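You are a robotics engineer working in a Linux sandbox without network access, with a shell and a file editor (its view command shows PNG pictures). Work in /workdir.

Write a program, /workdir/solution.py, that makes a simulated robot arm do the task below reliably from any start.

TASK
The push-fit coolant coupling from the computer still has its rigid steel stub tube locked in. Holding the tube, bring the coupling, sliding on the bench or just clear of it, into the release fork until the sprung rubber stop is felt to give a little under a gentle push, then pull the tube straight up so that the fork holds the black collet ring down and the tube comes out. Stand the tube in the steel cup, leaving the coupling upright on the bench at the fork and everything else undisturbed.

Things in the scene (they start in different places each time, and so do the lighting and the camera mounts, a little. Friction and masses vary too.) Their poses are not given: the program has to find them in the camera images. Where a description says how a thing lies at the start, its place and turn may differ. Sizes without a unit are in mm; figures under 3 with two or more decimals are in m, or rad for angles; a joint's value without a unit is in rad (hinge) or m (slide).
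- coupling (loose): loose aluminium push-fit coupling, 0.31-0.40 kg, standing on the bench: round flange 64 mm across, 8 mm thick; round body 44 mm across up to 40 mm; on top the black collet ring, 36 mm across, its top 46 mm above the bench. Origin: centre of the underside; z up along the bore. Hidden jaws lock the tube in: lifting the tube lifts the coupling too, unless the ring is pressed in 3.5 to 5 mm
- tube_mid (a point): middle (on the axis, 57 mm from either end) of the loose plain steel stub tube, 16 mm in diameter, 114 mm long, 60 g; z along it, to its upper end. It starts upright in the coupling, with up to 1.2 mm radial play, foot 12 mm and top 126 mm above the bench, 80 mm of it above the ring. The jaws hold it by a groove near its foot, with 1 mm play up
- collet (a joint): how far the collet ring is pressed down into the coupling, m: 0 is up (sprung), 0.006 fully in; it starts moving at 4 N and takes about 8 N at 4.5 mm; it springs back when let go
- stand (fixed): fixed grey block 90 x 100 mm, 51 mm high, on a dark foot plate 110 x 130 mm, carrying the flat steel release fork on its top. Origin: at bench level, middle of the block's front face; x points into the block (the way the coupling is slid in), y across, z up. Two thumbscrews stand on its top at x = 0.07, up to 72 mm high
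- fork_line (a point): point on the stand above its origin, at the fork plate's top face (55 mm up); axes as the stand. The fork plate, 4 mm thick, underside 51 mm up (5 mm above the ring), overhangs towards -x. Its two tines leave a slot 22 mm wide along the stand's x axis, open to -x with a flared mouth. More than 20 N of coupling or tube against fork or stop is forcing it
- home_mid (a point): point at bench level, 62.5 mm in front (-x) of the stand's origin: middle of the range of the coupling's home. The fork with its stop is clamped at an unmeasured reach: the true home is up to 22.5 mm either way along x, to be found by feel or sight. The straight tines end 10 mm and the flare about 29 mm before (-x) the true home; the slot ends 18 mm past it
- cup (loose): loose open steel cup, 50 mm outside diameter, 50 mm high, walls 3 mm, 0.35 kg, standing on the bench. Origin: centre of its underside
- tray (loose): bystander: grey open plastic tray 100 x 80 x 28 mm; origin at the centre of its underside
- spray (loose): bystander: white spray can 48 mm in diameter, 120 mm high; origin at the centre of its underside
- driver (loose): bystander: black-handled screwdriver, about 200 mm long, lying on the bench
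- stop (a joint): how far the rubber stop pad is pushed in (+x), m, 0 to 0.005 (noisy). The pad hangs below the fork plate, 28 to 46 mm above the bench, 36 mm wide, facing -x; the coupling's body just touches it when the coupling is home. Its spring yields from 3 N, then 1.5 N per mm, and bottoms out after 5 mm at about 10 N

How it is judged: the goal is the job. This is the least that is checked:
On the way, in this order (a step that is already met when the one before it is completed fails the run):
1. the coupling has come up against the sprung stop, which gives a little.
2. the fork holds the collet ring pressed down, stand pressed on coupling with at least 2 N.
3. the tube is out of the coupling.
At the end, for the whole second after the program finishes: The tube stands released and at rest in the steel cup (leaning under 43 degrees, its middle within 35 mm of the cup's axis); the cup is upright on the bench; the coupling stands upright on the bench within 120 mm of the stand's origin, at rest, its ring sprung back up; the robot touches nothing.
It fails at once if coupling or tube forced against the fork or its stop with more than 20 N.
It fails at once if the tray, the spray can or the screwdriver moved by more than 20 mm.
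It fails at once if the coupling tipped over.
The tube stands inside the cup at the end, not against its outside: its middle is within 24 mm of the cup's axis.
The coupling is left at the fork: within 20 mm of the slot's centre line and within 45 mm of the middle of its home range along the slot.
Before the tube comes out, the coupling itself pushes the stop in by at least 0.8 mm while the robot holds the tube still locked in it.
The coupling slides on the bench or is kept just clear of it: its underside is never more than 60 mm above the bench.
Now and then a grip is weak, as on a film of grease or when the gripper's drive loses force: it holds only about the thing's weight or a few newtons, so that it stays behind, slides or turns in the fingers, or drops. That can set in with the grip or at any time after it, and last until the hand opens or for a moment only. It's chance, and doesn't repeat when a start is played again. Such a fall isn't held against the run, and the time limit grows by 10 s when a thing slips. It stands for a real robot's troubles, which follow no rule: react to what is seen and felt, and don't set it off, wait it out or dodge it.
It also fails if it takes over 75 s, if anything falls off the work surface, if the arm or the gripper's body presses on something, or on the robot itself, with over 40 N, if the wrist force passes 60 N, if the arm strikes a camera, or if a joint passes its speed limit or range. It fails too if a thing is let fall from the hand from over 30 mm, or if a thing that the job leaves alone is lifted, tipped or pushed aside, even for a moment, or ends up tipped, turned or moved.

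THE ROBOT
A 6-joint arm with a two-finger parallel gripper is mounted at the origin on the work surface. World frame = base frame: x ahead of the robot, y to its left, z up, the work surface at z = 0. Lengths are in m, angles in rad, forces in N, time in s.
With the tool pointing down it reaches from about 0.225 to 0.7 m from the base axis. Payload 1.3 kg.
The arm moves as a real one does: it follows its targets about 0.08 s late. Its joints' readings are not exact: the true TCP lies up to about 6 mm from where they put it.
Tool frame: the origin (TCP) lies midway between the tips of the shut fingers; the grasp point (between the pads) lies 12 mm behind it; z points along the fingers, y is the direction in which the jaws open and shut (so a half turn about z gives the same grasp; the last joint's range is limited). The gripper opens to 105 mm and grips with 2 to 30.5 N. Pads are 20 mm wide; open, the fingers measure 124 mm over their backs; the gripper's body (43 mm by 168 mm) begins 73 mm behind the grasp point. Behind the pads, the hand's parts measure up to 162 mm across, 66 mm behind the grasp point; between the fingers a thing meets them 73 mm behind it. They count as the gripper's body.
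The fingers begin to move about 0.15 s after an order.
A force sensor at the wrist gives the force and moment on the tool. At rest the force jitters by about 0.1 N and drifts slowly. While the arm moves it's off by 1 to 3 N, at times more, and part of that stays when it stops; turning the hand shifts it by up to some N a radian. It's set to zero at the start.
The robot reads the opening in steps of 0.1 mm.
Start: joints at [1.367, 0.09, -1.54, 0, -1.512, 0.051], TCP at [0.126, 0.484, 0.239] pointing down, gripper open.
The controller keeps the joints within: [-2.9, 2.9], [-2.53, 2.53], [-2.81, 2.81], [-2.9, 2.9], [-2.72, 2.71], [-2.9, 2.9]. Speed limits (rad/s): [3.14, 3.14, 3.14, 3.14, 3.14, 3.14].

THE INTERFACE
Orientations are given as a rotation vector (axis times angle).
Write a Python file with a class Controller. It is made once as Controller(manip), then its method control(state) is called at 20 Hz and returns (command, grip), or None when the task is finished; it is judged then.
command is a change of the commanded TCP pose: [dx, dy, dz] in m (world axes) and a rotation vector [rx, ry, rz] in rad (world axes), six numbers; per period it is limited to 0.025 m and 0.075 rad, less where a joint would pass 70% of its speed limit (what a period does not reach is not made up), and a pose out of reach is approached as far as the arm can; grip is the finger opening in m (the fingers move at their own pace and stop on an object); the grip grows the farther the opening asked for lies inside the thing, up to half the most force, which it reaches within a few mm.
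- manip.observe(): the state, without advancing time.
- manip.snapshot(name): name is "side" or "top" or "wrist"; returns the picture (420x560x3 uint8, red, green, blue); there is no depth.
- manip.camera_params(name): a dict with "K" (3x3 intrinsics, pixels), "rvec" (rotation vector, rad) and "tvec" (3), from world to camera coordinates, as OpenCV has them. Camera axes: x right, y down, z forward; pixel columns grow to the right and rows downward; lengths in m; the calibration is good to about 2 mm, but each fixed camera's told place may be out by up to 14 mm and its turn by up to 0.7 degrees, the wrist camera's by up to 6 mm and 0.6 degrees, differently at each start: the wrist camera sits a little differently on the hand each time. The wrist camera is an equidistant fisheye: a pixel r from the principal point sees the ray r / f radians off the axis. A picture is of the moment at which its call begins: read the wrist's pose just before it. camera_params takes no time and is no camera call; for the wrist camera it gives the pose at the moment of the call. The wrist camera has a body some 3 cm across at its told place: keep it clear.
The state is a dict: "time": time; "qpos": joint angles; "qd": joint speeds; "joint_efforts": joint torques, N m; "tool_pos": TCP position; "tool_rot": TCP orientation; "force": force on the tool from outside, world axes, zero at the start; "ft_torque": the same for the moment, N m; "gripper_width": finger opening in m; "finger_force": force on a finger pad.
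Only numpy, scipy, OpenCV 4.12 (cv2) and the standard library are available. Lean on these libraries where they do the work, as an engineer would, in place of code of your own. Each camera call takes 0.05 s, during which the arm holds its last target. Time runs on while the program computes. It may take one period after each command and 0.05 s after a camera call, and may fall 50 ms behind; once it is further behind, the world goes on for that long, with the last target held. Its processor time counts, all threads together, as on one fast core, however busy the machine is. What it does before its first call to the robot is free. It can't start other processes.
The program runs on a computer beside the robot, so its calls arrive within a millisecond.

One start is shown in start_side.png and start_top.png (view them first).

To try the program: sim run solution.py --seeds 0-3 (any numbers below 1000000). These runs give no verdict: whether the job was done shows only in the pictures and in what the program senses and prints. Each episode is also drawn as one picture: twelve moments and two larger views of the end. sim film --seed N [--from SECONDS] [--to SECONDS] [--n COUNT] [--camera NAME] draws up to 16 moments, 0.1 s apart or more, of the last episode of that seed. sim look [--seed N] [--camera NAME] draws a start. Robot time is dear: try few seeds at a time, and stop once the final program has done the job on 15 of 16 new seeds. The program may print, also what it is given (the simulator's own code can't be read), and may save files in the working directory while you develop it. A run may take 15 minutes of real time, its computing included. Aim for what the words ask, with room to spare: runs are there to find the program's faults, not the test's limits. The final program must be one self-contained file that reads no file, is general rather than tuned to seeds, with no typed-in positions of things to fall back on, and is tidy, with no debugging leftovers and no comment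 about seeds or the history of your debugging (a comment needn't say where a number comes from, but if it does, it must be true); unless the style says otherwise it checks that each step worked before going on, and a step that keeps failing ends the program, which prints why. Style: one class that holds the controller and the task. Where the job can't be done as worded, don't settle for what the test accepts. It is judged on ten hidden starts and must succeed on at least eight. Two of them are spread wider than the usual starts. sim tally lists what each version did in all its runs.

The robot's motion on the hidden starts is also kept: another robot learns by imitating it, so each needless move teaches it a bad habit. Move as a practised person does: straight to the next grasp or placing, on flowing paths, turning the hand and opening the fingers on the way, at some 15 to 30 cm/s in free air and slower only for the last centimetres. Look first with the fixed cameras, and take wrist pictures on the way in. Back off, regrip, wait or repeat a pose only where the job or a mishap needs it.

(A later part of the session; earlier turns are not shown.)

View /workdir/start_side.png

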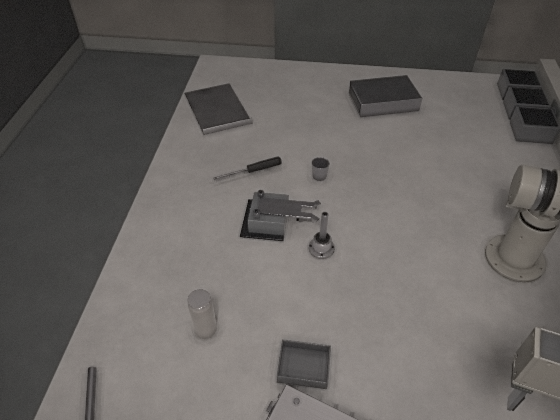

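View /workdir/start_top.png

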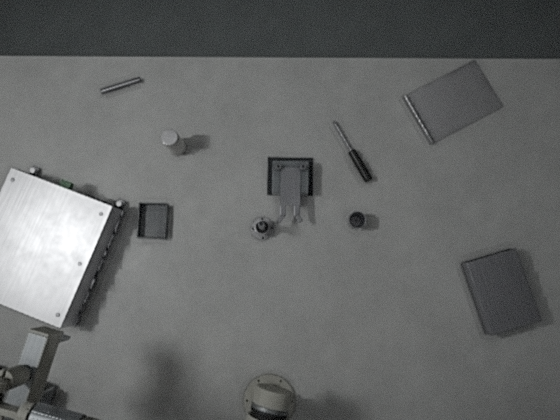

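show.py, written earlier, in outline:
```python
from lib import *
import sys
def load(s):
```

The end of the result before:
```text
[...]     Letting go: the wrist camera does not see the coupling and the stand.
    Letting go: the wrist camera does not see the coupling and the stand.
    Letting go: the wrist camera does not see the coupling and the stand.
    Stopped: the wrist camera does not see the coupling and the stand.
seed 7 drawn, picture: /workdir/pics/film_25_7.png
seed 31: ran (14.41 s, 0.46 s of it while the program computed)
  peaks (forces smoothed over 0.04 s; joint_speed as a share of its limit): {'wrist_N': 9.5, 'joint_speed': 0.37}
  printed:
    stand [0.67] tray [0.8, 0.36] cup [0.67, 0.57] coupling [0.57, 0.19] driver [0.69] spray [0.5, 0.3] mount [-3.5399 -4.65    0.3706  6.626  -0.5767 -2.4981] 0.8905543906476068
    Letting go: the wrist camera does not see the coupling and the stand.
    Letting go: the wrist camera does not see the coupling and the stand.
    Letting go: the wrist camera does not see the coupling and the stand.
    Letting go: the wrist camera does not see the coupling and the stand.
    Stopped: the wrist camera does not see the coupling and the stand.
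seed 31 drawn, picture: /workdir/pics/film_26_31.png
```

```bash
cd /workdir; python3 show.py 1; cp m1.png m2.png; python3 show.py 31;python3 show.py 7; python3 show.py 7 5 14 4
```

View /workdir/m1.png

View /workdir/m2.png

```text
1.62 [288.  346.7 219.6] stan 0.64 [596.   86.   -0.4 -27.3  73.3] tray 0.78 [432.5 327.5  -0.4] coup 0.71 [468.5 189.6  -0.4]
2.02 [373.6 269.1 209.8] stan 0.59 [596.9  85.8   0.8 -14.2  66.2] tray 0.82 [434.7 326.4   0.8] coup 0.69 [467.9 188.7   0.8] spra 0.41 [655.2 268.1   0.8]
2.38 [441.7 210.4 200.1] stan 0.56 [595.3  86.3   2.4 -16.6  67.1] tray 0.73 [432.3 322.6   2.4] coup 0.61 [468.1 189.4   2.4] spra 0.46 [648.2 267.5   2.4]
2.67 [469.  190.6 163.2] stan 0.50 [594.8  87.    2.8 -20.8  66.8] tray 0.78 [433.1 322.    2.8] coup 0.60 [468.1 190.1   2.8] spra 0.41 [647.6 266.7   2.8]
3.02 [469.2 189.5 118.8] stan 0.54 [598.5  85.7   2.7   4.   62.4] tray 0.69 [433.7 321.9   2.7] coup 0.62 [468.1 190.7   2.7] spra 0.57 [650.9 269.    2.7]
4.53 [512.3 127.8  76.7] stan 0.57 [600.6  81.5  -2.    4.2  67. ] coup 0.53 [511.6 125.4  -0.9]
4.78 [540.6  97.5  77.1] stan 0.60 [601.2  81.   -2.9   4.9  67.4] coup 0.68 [540.7  93.   -1.3]
8.88 [541.1 -68.9 159.1] cup 0.62 [ 497.2 -214.    -2.9]
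9.18 [ 516.3 -150.5  159.4] cup 0.49 [ 496.6 -213.7   -2.9]
9.53 [ 499.  -206.2  146.8] cup 0.58 [ 496.3 -213.5   -3. ]
11.53 [ 495.9 -208.9  141.5] cup 0.58 [ 496.3 -213.4   -3. ]
2.46 [360.5 117.5 212.7] 
2.86 [420.4  25.  206.4] coup 0.64 [481.4 -71.3  -0. ] driv 0.48 [ 490.7 -168.5    0. ]
3.21 [463.7 -44.4 198.7] coup 0.61 [481.8 -72.1  -0. ] driv 0.57 [ 488.5 -165.6    0. ]
3.51 [483.2 -71.4 161.6] coup 0.59 [481.8 -72.1  -0. ] driv 0.69 [ 490.2 -168.4   -0. ]
3.86 [482.6 -72.4 116.3] coup 0.59 [482.  -71.7  -0. ] driv 0.64 [ 490.1 -168.1    0. ]
6.01 [483.9 -71.9  38.6] coup 0.51 [482.8 -71.6  -0. ]
8.36 [484.6 -71.7  38.6] coup 0.43 [481.8 -69.5  -0. ]
10.71 [483.7 -69.8  38.7] coup 0.51 [482.1 -72.1   0. ]
13.06 [483.9 -72.4  38.6] coup 0.46 [482.1 -70.3  -0. ]
2.88 [322.  -25.4 210.5] cup 0.71 [ 410.6 -156.1   -0. ] driv 0.73 [ 639.8 -252.2    0. ]
3.27 [ 362.  -128.2  205.2] cup 0.71 [ 410.8 -155.6   -0. ] driv 0.67 [ 644.6 -259.8    0. ]
3.62 [ 394.8 -211.7  198.4] cup 0.75 [ 410.7 -156.    -0. ] coup 0.61 [ 403.8 -242.8   -0. ] driv 0.68 [ 643. -261.    0.]
3.92 [ 406.6 -242.9  162.1] cup 0.72 [ 410.4 -156.1   -0. ] coup 0.62 [ 403.9 -242.    -0. ] driv 0.60 [ 642.9 -261.2    0. ]
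4.28 [ 404.7 -243.   116.5] cup 0.75 [ 410.5 -156.    -0.1] coup 0.62 [ 403.8 -241.3   -0. ]
6.42 [ 405.5 -242.2   38.7] coup 0.48 [ 404.8 -241.8   -0. ]
8.78 [ 406.4 -242.7   38.7] coup 0.53 [ 404.6 -242.1   -0. ]
11.12 [ 406.2 -243.1   38.7] coup 0.48 [ 404.5 -242.2   -0. ]
13.47 [ 406.1 -243.2   38.7] coup 0.51 [ 404.5 -242.3   -0. ]
5.08 404.0 -241.4 64.1 | -0.1 0.1 -4.1 | F -0.1 0.3 0.4 | T 0.01 0.01 w 50.1 0.0 let_go
5.28 403.9 -241.3 58.0 | -0.1 0.0 -4.0 | F -0.1 -0.3 0.0 | T 0.00 0.01 w 50.1 0.0 let_go
5.47 403.9 -241.3 52.0 | -0.0 -0.0 -4.0 | F 0.0 0.3 0.0 | T 0.00 -0.00 w 50.1 0.0 let_go
5.67 403.9 -241.3 46.0 | -0.0 -0.0 -4.0 | F 0.1 -0.2 -0.1 | T -0.00 0.00 w 50.1 0.0 let_go
5.88 403.9 -241.3 40.0 | -0.0 -0.0 -4.0 | F -0.0 0.2 0.3 | T 0.01 0.00 w 50.1 0.0 let_go
6.08 405.5 -242.2 38.7 | -1.6 0.9 -2.7 | F -0.6 -0.5 10.3 | T -0.12 0.08 w 50.1 0.0 let_go/ho
6.28 405.5 -242.2 38.7 | -1.7 0.9 -2.7 | F -0.6 -0.3 10.4 | T -0.11 0.07 w 50.1 0.0 let_go/ho
6.53 405.5 -242.2 38.7 | -1.6 0.9 0.4 | F -0.5 -0.4 10.2 | T -0.11 0.07 w 50.1 0.0 grasp/fol
6.72 401.3 -239.8 40.2 | 3.1 -1.7 16.0 | F -0.4 -0.1 -0.8 | T -0.00 0.00 w 50.1 0.0 grasp/fol
6.92 402.9 -240.7 60.5 | 1.8 -1.0 10.0 | F -0.2 -0.4 0.2 | T -0.01 -0.00 w 50.1 0.0 grasp/fol
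7.12 404.9 -241.7 71.9 | -0.1 -0.0 -2.9 | F 0.1 -0.1 0.3 | T -0.00 -0.01 w 50.1 0.0 let_go
7.33 407.1 -242.9 71.4 | -2.3 1.1 -8.4 | F 0.1 0.3 0.2 | T 0.00 0.00 w 50.1 0.0 let_go
7.53 406.0 -242.3 63.2 | -1.2 0.6 -6.2 | F -0.1 -0.1 0.1 | T 0.01 0.02 w 50.1 0.0 let_go
7.72 405.1 -241.9 55.5 | -0.4 0.1 -4.5 | F 0.1 0.0 -0.3 | T 0.02 0.01 w 50.1 0.0 let_go
7.92 404.9 -241.8 49.1 | -0.1 -0.0 -4.1 | F -0.2 0.1 -0.0 | T 0.01 0.00 w 50.1 0.0 let_go
8.12 404.8 -241.7 43.0 | -0.1 -0.0 -4.0 | F -0.2 0.2 0.1 | T 0.00 -0.00 w 50.1 0.0 let_go
8.32 406.0 -242.5 38.7 | -1.3 0.7 -2.7 | F -0.3 -0.8 9.7 | T -0.14 0.04 w 50.1 0.0 let_go/ho
8.53 406.4 -242.7 38.7 | -1.7 0.9 -2.7 | F -0.4 -0.5 10.0 | T -0.12 0.06 w 50.1 0.0 let_go/ho
8.72 406.4 -242.7 38.7 | -1.7 1.0 -2.7 | F -0.3 -0.6 10.1 | T -0.12 0.06 w 50.1 0.0 let_go/ho
8.97 405.6 -242.3 38.7 | -0.9 0.4 8.4 | F 0.3 -0.4 7.8 | T -0.11 0.03 w 50.1 0.0 grasp/fol
9.18 401.4 -240.0 48.8 | 3.2 -2.0 16.6 | F 0.5 0.0 -0.9 | T 0.00 0.01 w 50.1 0.0 grasp/fol
9.38 404.5 -241.6 69.0 | 0.1 -0.4 3.0 | F -0.3 0.1 0.4 | T -0.01 -0.01 w 50.1 0.0 let_go/ho
9.57 405.3 -242.1 71.9 | -0.8 0.0 -5.9 | F -0.1 0.4 -0.2 | T 0.01 0.01 w 50.1 0.0 let_go
9.78 406.9 -242.9 67.9 | -2.3 0.8 -7.9 | F -0.1 -0.1 -0.1 | T -0.00 0.00 w 50.1 0.0 let_go
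9.97 405.4 -242.1 59.1 | -0.8 0.0 -5.1 | F 0.1 -0.0 -0.1 | T 0.00 0.01 w 50.1 0.0 let_go
10.18 404.9 -241.9 52.3 | -0.4 -0.2 -4.3 | F -0.1 -0.1 -0.2 | T 0.00 0.00 w 50.1 0.0 let_go
10.38 404.8 -241.8 46.0 | -0.2 -0.3 -4.0 | F -0.4 -0.2 0.1 | T 0.00 0.01 w 50.1 0.0 let_go
10.57 404.7 -242.0 40.0 | -0.1 -0.1 -4.0 | F -0.2 -0.1 0.4 | T 0.01 0.01 w 50.1 0.0 let_go
10.78 406.1 -243.0 38.7 | -1.6 1.0 -2.7 | F -0.5 -0.4 10.1 | T -0.10 0.07 w 50.1 0.0 let_go/ho
10.97 406.2 -243.1 38.7 | -1.6 1.0 -2.7 | F -0.5 -0.4 10.2 | T -0.11 0.06 w 50.1 0.0 let_go/ho
11.22 406.2 -243.1 38.7 | -1.6 1.0 0.4 | F -0.4 -0.4 10.2 | T -0.10 0.07 w 50.1 0.0 grasp/fol
11.43 401.9 -240.7 40.4 | 2.6 -1.4 15.9 | F 0.1 -0.3 -0.5 | T 0.00 -0.01 w 50.1 0.0 grasp/fol
11.62 402.8 -241.2 60.4 | 1.7 -1.0 10.1 | F -0.2 0.0 0.7 | T 0.00 0.00 w 50.1 0.0 grasp/fol
11.82 404.6 -242.1 71.9 | -0.2 -0.1 -2.9 | F 0.1 -0.1 -0.0 | T -0.00 -0.01 w 50.1 0.0 let_go
12.03 406.8 -243.3 71.4 | -2.3 1.1 -8.4 | F 0.1 0.1 0.2 | T -0.00 0.00 w 50.1 0.0 let_go
12.22 405.7 -242.9 63.2 | -1.2 0.6 -6.2 | F 0.2 0.1 0.1 | T 0.00 0.01 w 50.1 0.0 let_go
12.43 404.8 -242.4 55.5 | -0.3 0.2 -4.5 | F -0.1 -0.2 -0.1 | T 0.01 0.01 w 50.1 0.0 let_go
12.62 404.6 -242.3 49.1 | -0.1 0.1 -4.1 | F 0.2 0.6 0.1 | T 0.01 0.01 w 50.1 0.0 let_go
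12.82 404.5 -242.3 43.0 | -0.0 0.0 -4.0 | F -0.0 0.1 0.2 | T 0.01 0.01 w 50.1 0.0 let_go
13.03 405.7 -242.9 38.7 | -1.2 0.7 -2.7 | F -0.3 -0.5 10.1 | T -0.12 0.05 w 50.1 0.0 let_go/ho
13.22 406.1 -243.2 38.7 | -1.6 0.9 -2.7 | F -0.7 -0.5 10.1 | T -0.11 0.07 w 50.1 0.0 let_go/ho
13.43 406.1 -243.2 38.7 | -1.6 0.9 -2.7 | F -0.6 -0.4 10.2 | T -0.10 0.07 w 50.1 0.0 let_go/ho
```

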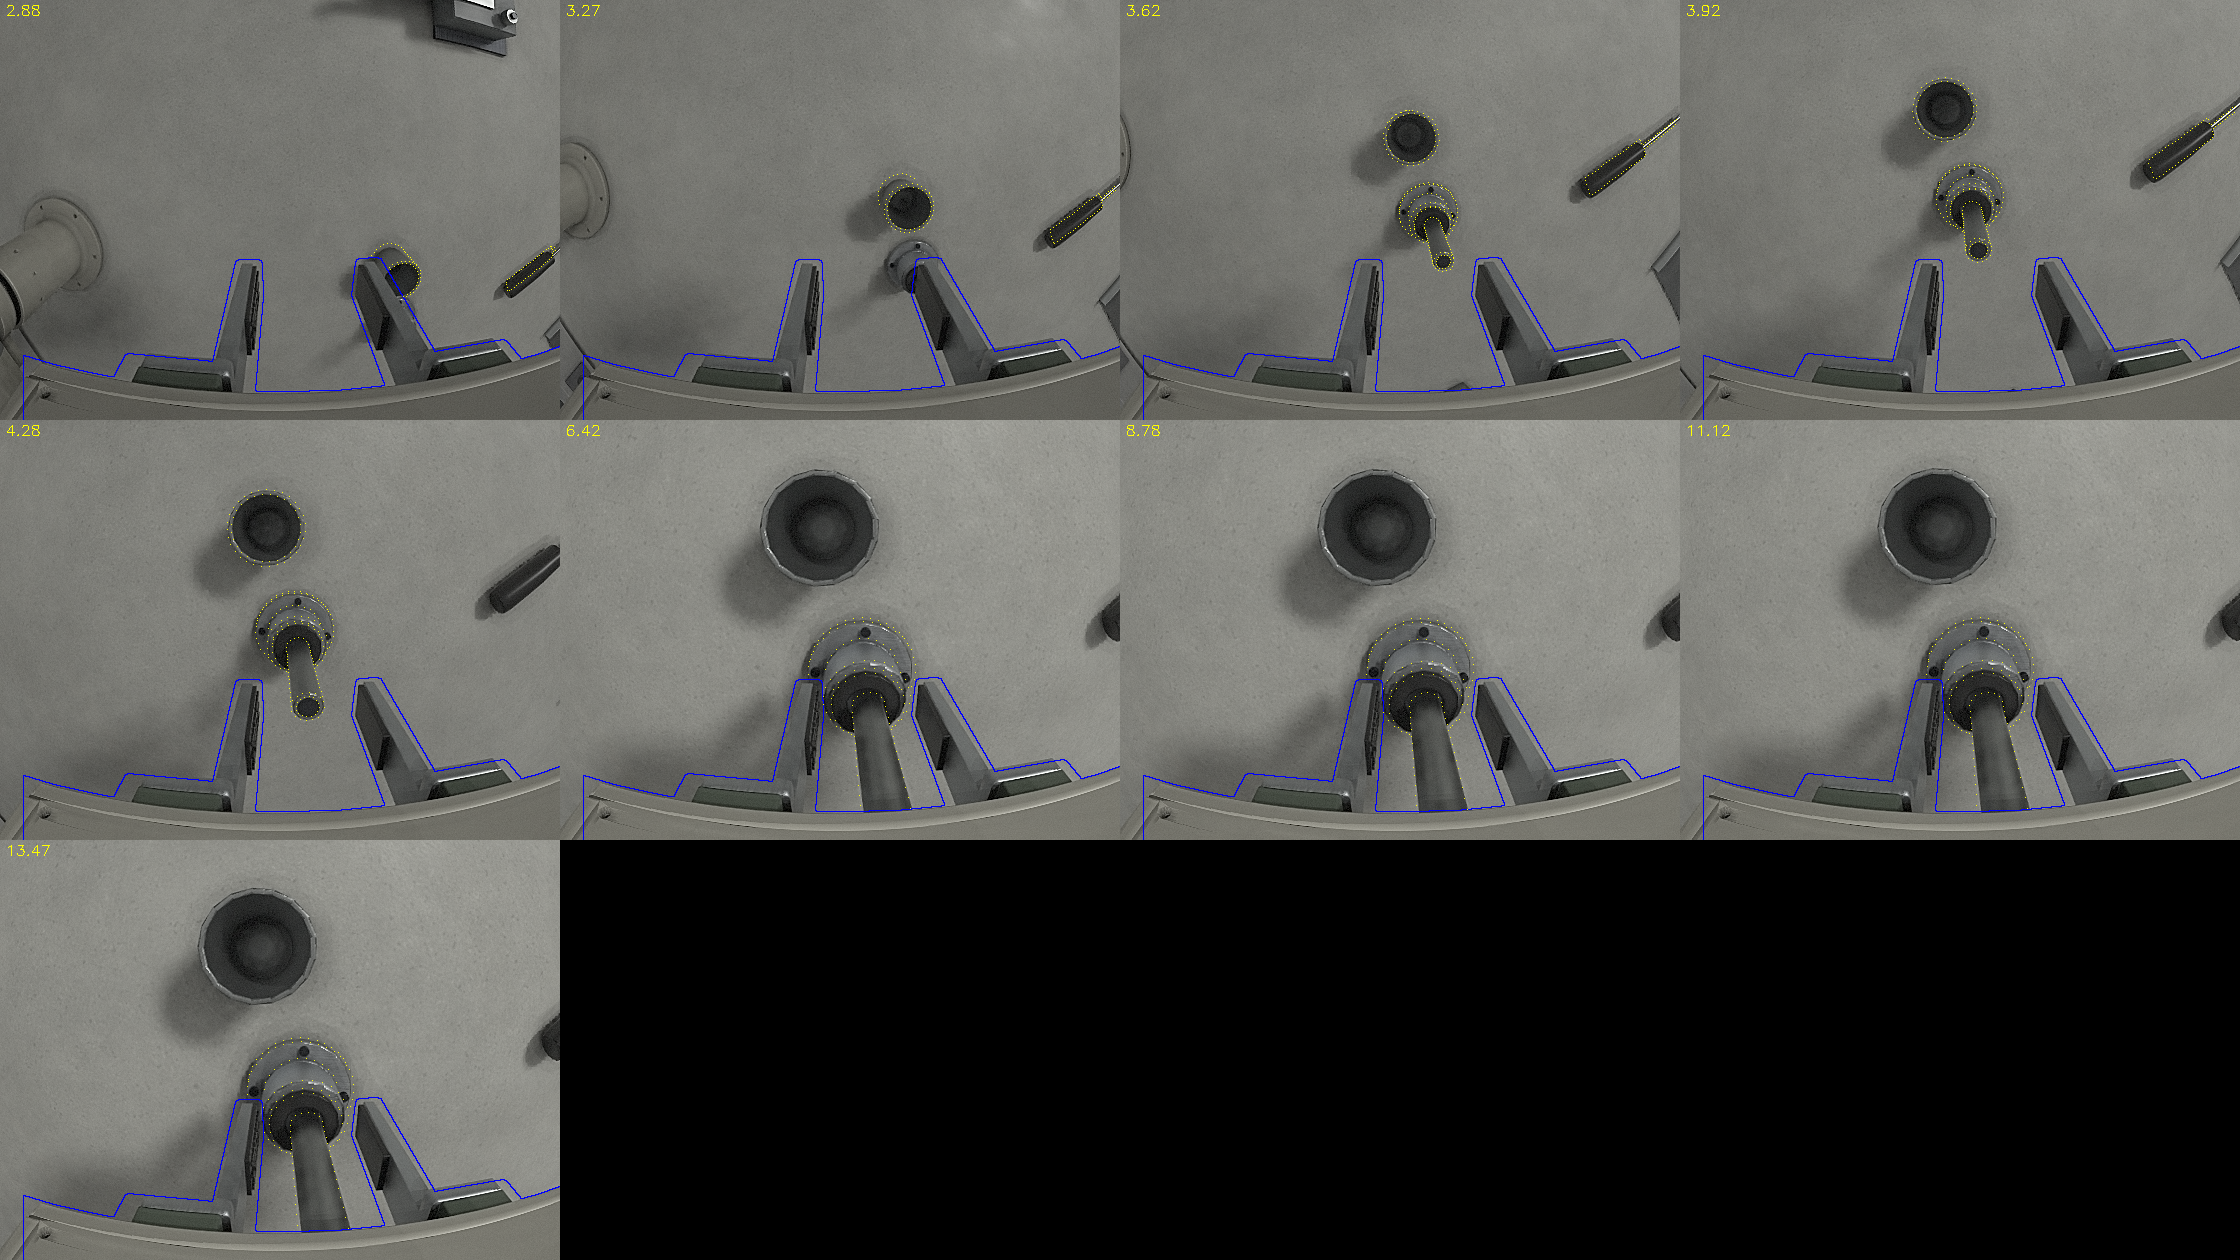

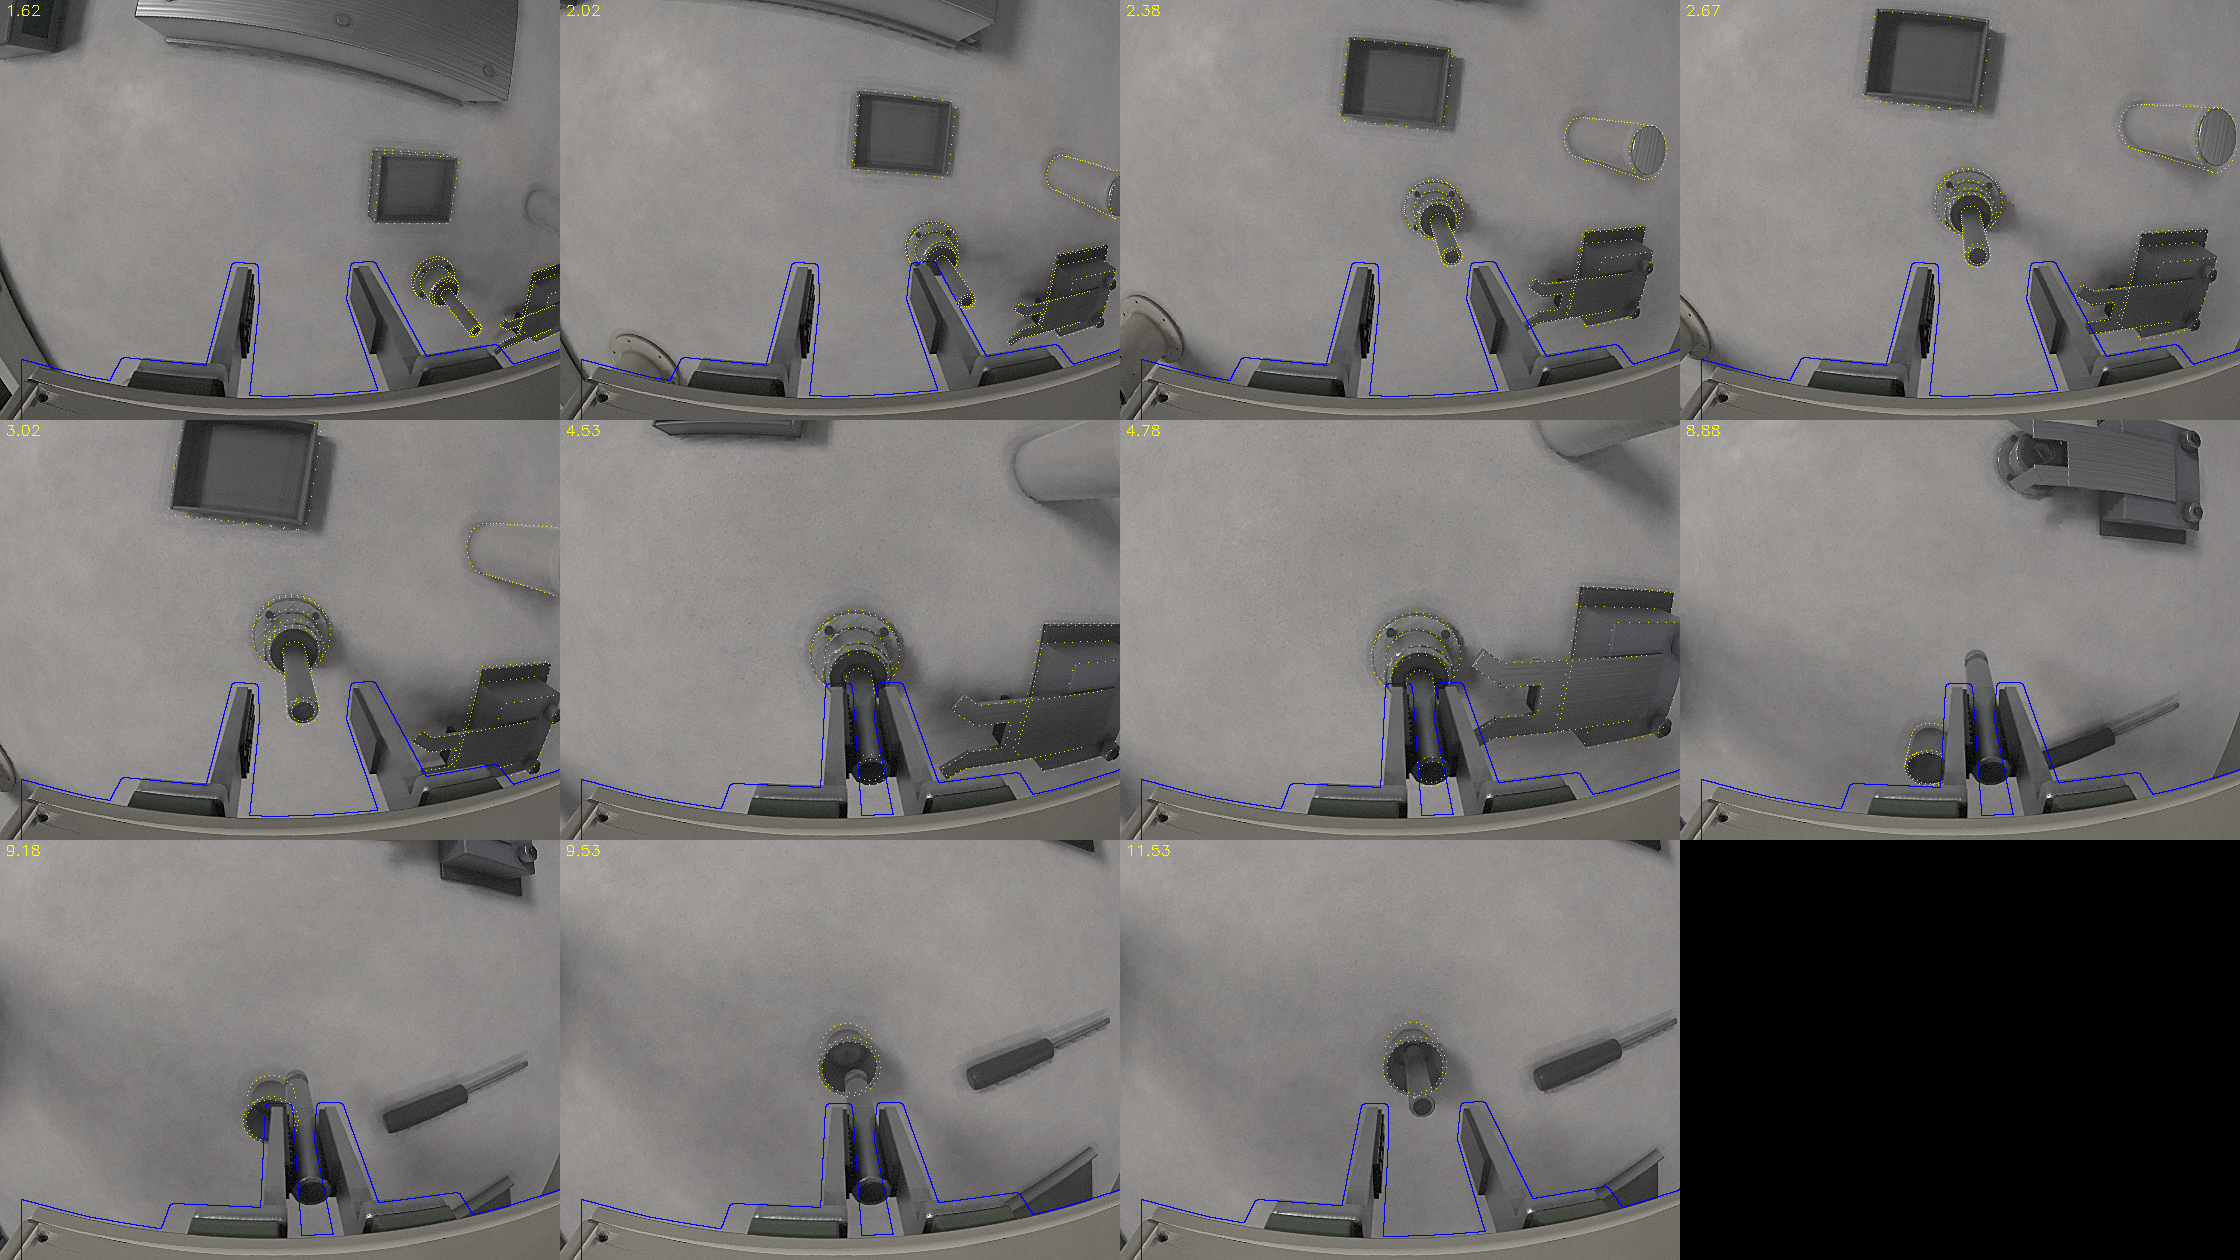

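```bash
cd /workdir; cat > t4.py <<'E'
from show import *
for s in sys.argv[1:]:
    L,S=load(s);print('seed',s)
    for h in S:
        for n,sc,p in h['fits']:
            if n!='coupling': continue
            v=view(h);ray=p[:3]+.05*UP-v.eye;ray/=ray[2];out=[]
            for z in (-.006,-.002,.002,.006):
                q=p.copy();q[:3]+=ray*(z-p[2]);_,q=C.search(v,n,q,.002,.0005);s2,q=C.refine(v,n,q,(.01,.01,.005,.001,.001));out.append('%.2f %s'%(s2,np.round(q[:3]*1e3,1)))
            print('%.2f'%h['t'],np.round(v.tool*1e3,1),*out)
E
python3 t4.py 0 1 2 7 31
```

```text
seed 0
2.93 [496.7  67.7 197.6] 0.60 [518.4  34.   -7.4] 0.64 [517.7  36.4  -3.4] 0.62 [517.4  37.2  -2.1] 0.54 [516.2  40.8   4.4]
3.23 [520.1  39.5 160.7] 0.62 [517.9  35.1  -5.7] 0.62 [517.8  35.8  -4.4] 0.64 [517.7  35.9  -3.5] 0.55 [517.5  36.9   2. ]
3.58 [518.7  36.9 113.8] 0.70 [518.   35.9  -4.1] 0.71 [517.9  36.1  -3.6] 0.70 [517.8  36.4  -3. ] 0.53 [516.9  37.3   1.7]
4.58 [517.7  35.4  68.2] 0.56 [517.9  33.9  -5.7] 0.59 [517.7  36.2  -3.2] 0.55 [516.6  37.3   1.1] 0.48 [517.   38.5   4.8]
4.88 [557.7  32.9  68.9] 0.57 [556.8  33.4  -4.3] 0.58 [556.6  34.   -1.8] 0.59 [556.6  35.3   1.9] 0.51 [556.7  36.8   4.8]
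seed 1
1.62 [288.  346.7 219.6] 0.71 [471.3 185.9  -4.3] 0.71 [470.2 187.3  -2.7] 0.71 [469.1 188.9  -1.5] 0.72 [468.  190.3   0.4]
2.02 [373.6 269.1 209.8] 0.70 [469.3 186.5  -4.4] 0.71 [468.6 187.8  -1.2] 0.70 [468.2 188.3   0.1] 0.71 [467.8 188.9   0.8]
2.38 [441.7 210.4 200.1] 0.63 [469.4 186.   -7.4] 0.65 [469.2 186.5  -6. ] 0.65 [468.8 187.2  -4.4] 0.61 [468.3 188.8  -0.1]
2.67 [469.  190.6 163.2] 0.65 [468.8 186.6  -5.5] 0.64 [468.7 186.8  -5. ] 0.63 [468.7 187.7  -3.3] 0.64 [468.6 188.1  -2. ]
3.02 [469.2 189.5 118.8] 0.64 [468.9 186.3  -5.2] 0.65 [468.9 186.5  -4.6] 0.66 [468.6 188.1  -2. ] 0.53 [468.7 190.4   3.8]
4.53 [512.3 127.8  76.7] 0.55 [512.1 122.7  -5.1] 0.56 [511.9 124.6  -3.1] 0.56 [511.7 126.1   1.7] 0.47 [512.  127.3   5.5]
4.78 [540.6  97.5  77.1] 0.59 [541.3  90.5  -4.4] 0.68 [540.7  93.   -1.3] 0.68 [540.5  94.2   0.2] 0.46 [540.   98.8   5.7]
seed 2
2.30 [366.6 191.6 214. ] 0.59 [502.5   1.2  -7.7] 0.65 [501.    3.9  -4.2] 0.66 [500.3   5.1  -2.9] 0.67 [499.4   6.5  -1. ]
2.70 [423.3 100.8 205.1] 0.65 [502.3  -0.3  -8.5] 0.62 [500.1   4.2  -3.9] 0.67 [499.2   5.8  -0.5] 0.67 [498.3   7.6   0.9]
3.05 [478.8  28.5 194.4] 0.67 [500.6   2.6  -7.8] 0.68 [500.3   4.1  -5.9] 0.67 [500.3   4.9  -2.3] 0.66 [500.    5.7   0.5]
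3.35 [501.9   3.8 155.5] 0.59 [499.6   4.2  -6.8] 0.64 [499.6   4.9  -5.6] 0.60 [499.5   6.2  -3.1] 0.58 [499.6   8.8   1.8]
3.70 [500.7   2.8 109.9] 0.63 [499.5   4.4  -5.5] 0.63 [499.5   5.   -4. ] 0.60 [498.9   6.1  -0.3] 0.50 [499.3   6.7   3.2]
5.00 [528.1  35.5  68.3] 0.49 [527.9  32.7  -6.2] 0.55 [527.7  35.   -2.9] 0.56 [527.7  36.7   0.2] 0.46 [527.9  37.1   4.9]
5.25 [562.1  59.8  68. ] 0.52 [562.   58.3  -5.9] 0.53 [561.5  60.8  -1.7] 0.56 [561.   61.5   0.8] 0.42 [560.8  62.8   6.1]
seed 7
3.62 [ 394.8 -211.7  198.4] 0.67 [ 403.8 -244.7   -4.8] 0.67 [ 403.8 -244.5   -4.5] 0.67 [ 403.8 -244.    -3.5] 0.62 [ 404.  -240.1    3.2]
3.92 [ 406.6 -242.9  162.1] 0.66 [ 403.4 -244.7   -6.6] 0.66 [ 403.4 -244.6   -6.2] 0.64 [ 403.8 -243.1   -3.2] 0.62 [ 403.6 -243.3   -0.2]
4.28 [ 404.7 -243.   116.5] 0.68 [ 403.6 -244.5   -4.8] 0.70 [ 403.7 -244.1   -4.2] 0.61 [ 404.1 -241.9   -1.3] 0.57 [ 404.8 -239.7    2.7]
6.42 [ 405.5 -242.2   38.7] 0.63 [ 403.9 -244.3   -6.8] 0.64 [ 404.3 -243.2   -3. ] 0.46 [ 402.9 -239.9    0.6] 0.42 [ 405.1 -241.2    4.4]
8.78 [ 406.4 -242.7   38.7] 0.64 [ 403.8 -244.4   -6.4] 0.65 [ 404.  -243.7   -4.5] 0.47 [ 404.1 -242.7    1. ] 0.48 [ 403.7 -241.6    3.5]
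11.12 [ 406.2 -243.1   38.7] 0.56 [ 403.8 -244.2   -5.9] 0.59 [ 404.3 -243.5   -3.3] 0.45 [ 403.  -240.3   -0.2] 0.43 [ 404.8 -241.4    4. ]
13.47 [ 406.1 -243.2   38.7] 0.59 [ 403.8 -244.2   -5.8] 0.59 [ 404.2 -243.6   -3.9] 0.48 [ 404.7 -242.     0.8] 0.44 [ 404.9 -241.3    4.3]
seed 31
2.86 [420.4  25.  206.4] 0.61 [482.9 -74.4  -6.7] 0.65 [482.3 -73.2  -3.8] 0.66 [481.7 -71.9  -0.7] 0.63 [479.1 -66.5   6. ]
3.21 [463.7 -44.4 198.7] 0.60 [482.9 -74.1  -5.6] 0.57 [482.8 -73.7  -4.8] 0.60 [482.5 -73.3  -3.6] 0.59 [481.9 -72.   -1. ]
3.51 [483.2 -71.4 161.6] 0.62 [482.9 -74.5  -7.2] 0.61 [482.8 -74.2  -6.5] 0.62 [482.3 -72.9  -3.7] 0.51 [482.2 -69.9   5.2]
3.86 [482.6 -72.4 116.3] 0.59 [483.2 -74.3  -5.6] 0.61 [482.6 -73.1  -3.2] 0.62 [482.2 -72.3  -1.4] 0.50 [481.6 -69.8   4.1]
6.01 [483.9 -71.9  38.6] 0.53 [483.7 -74.6  -6.7] 0.54 [483.  -72.5  -3.2] 0.50 [482.9 -72.   -0.9] 0.43 [481.9 -70.6   3.7]
8.36 [484.6 -71.7  38.6] 0.52 [483.1 -73.4  -8.1] 0.50 [483.1 -73.2  -3.7] 0.44 [481.9 -69.8  -0.9] 0.38 [480.7 -66.3   5.3]
10.71 [483.7 -69.8  38.7] 0.65 [483.4 -74.7  -7.5] 0.55 [483.2 -73.6  -4.5] 0.49 [482.5 -72.4  -1.2] 0.42 [481.8 -69.6   5. ]
13.06 [483.9 -72.4  38.6] 0.52 [484.  -74.5  -6.2] 0.52 [482.8 -73.2  -2.7] 0.45 [481.6 -69.4  -0.4] 0.41 [482.3 -69.7   4.6]
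```

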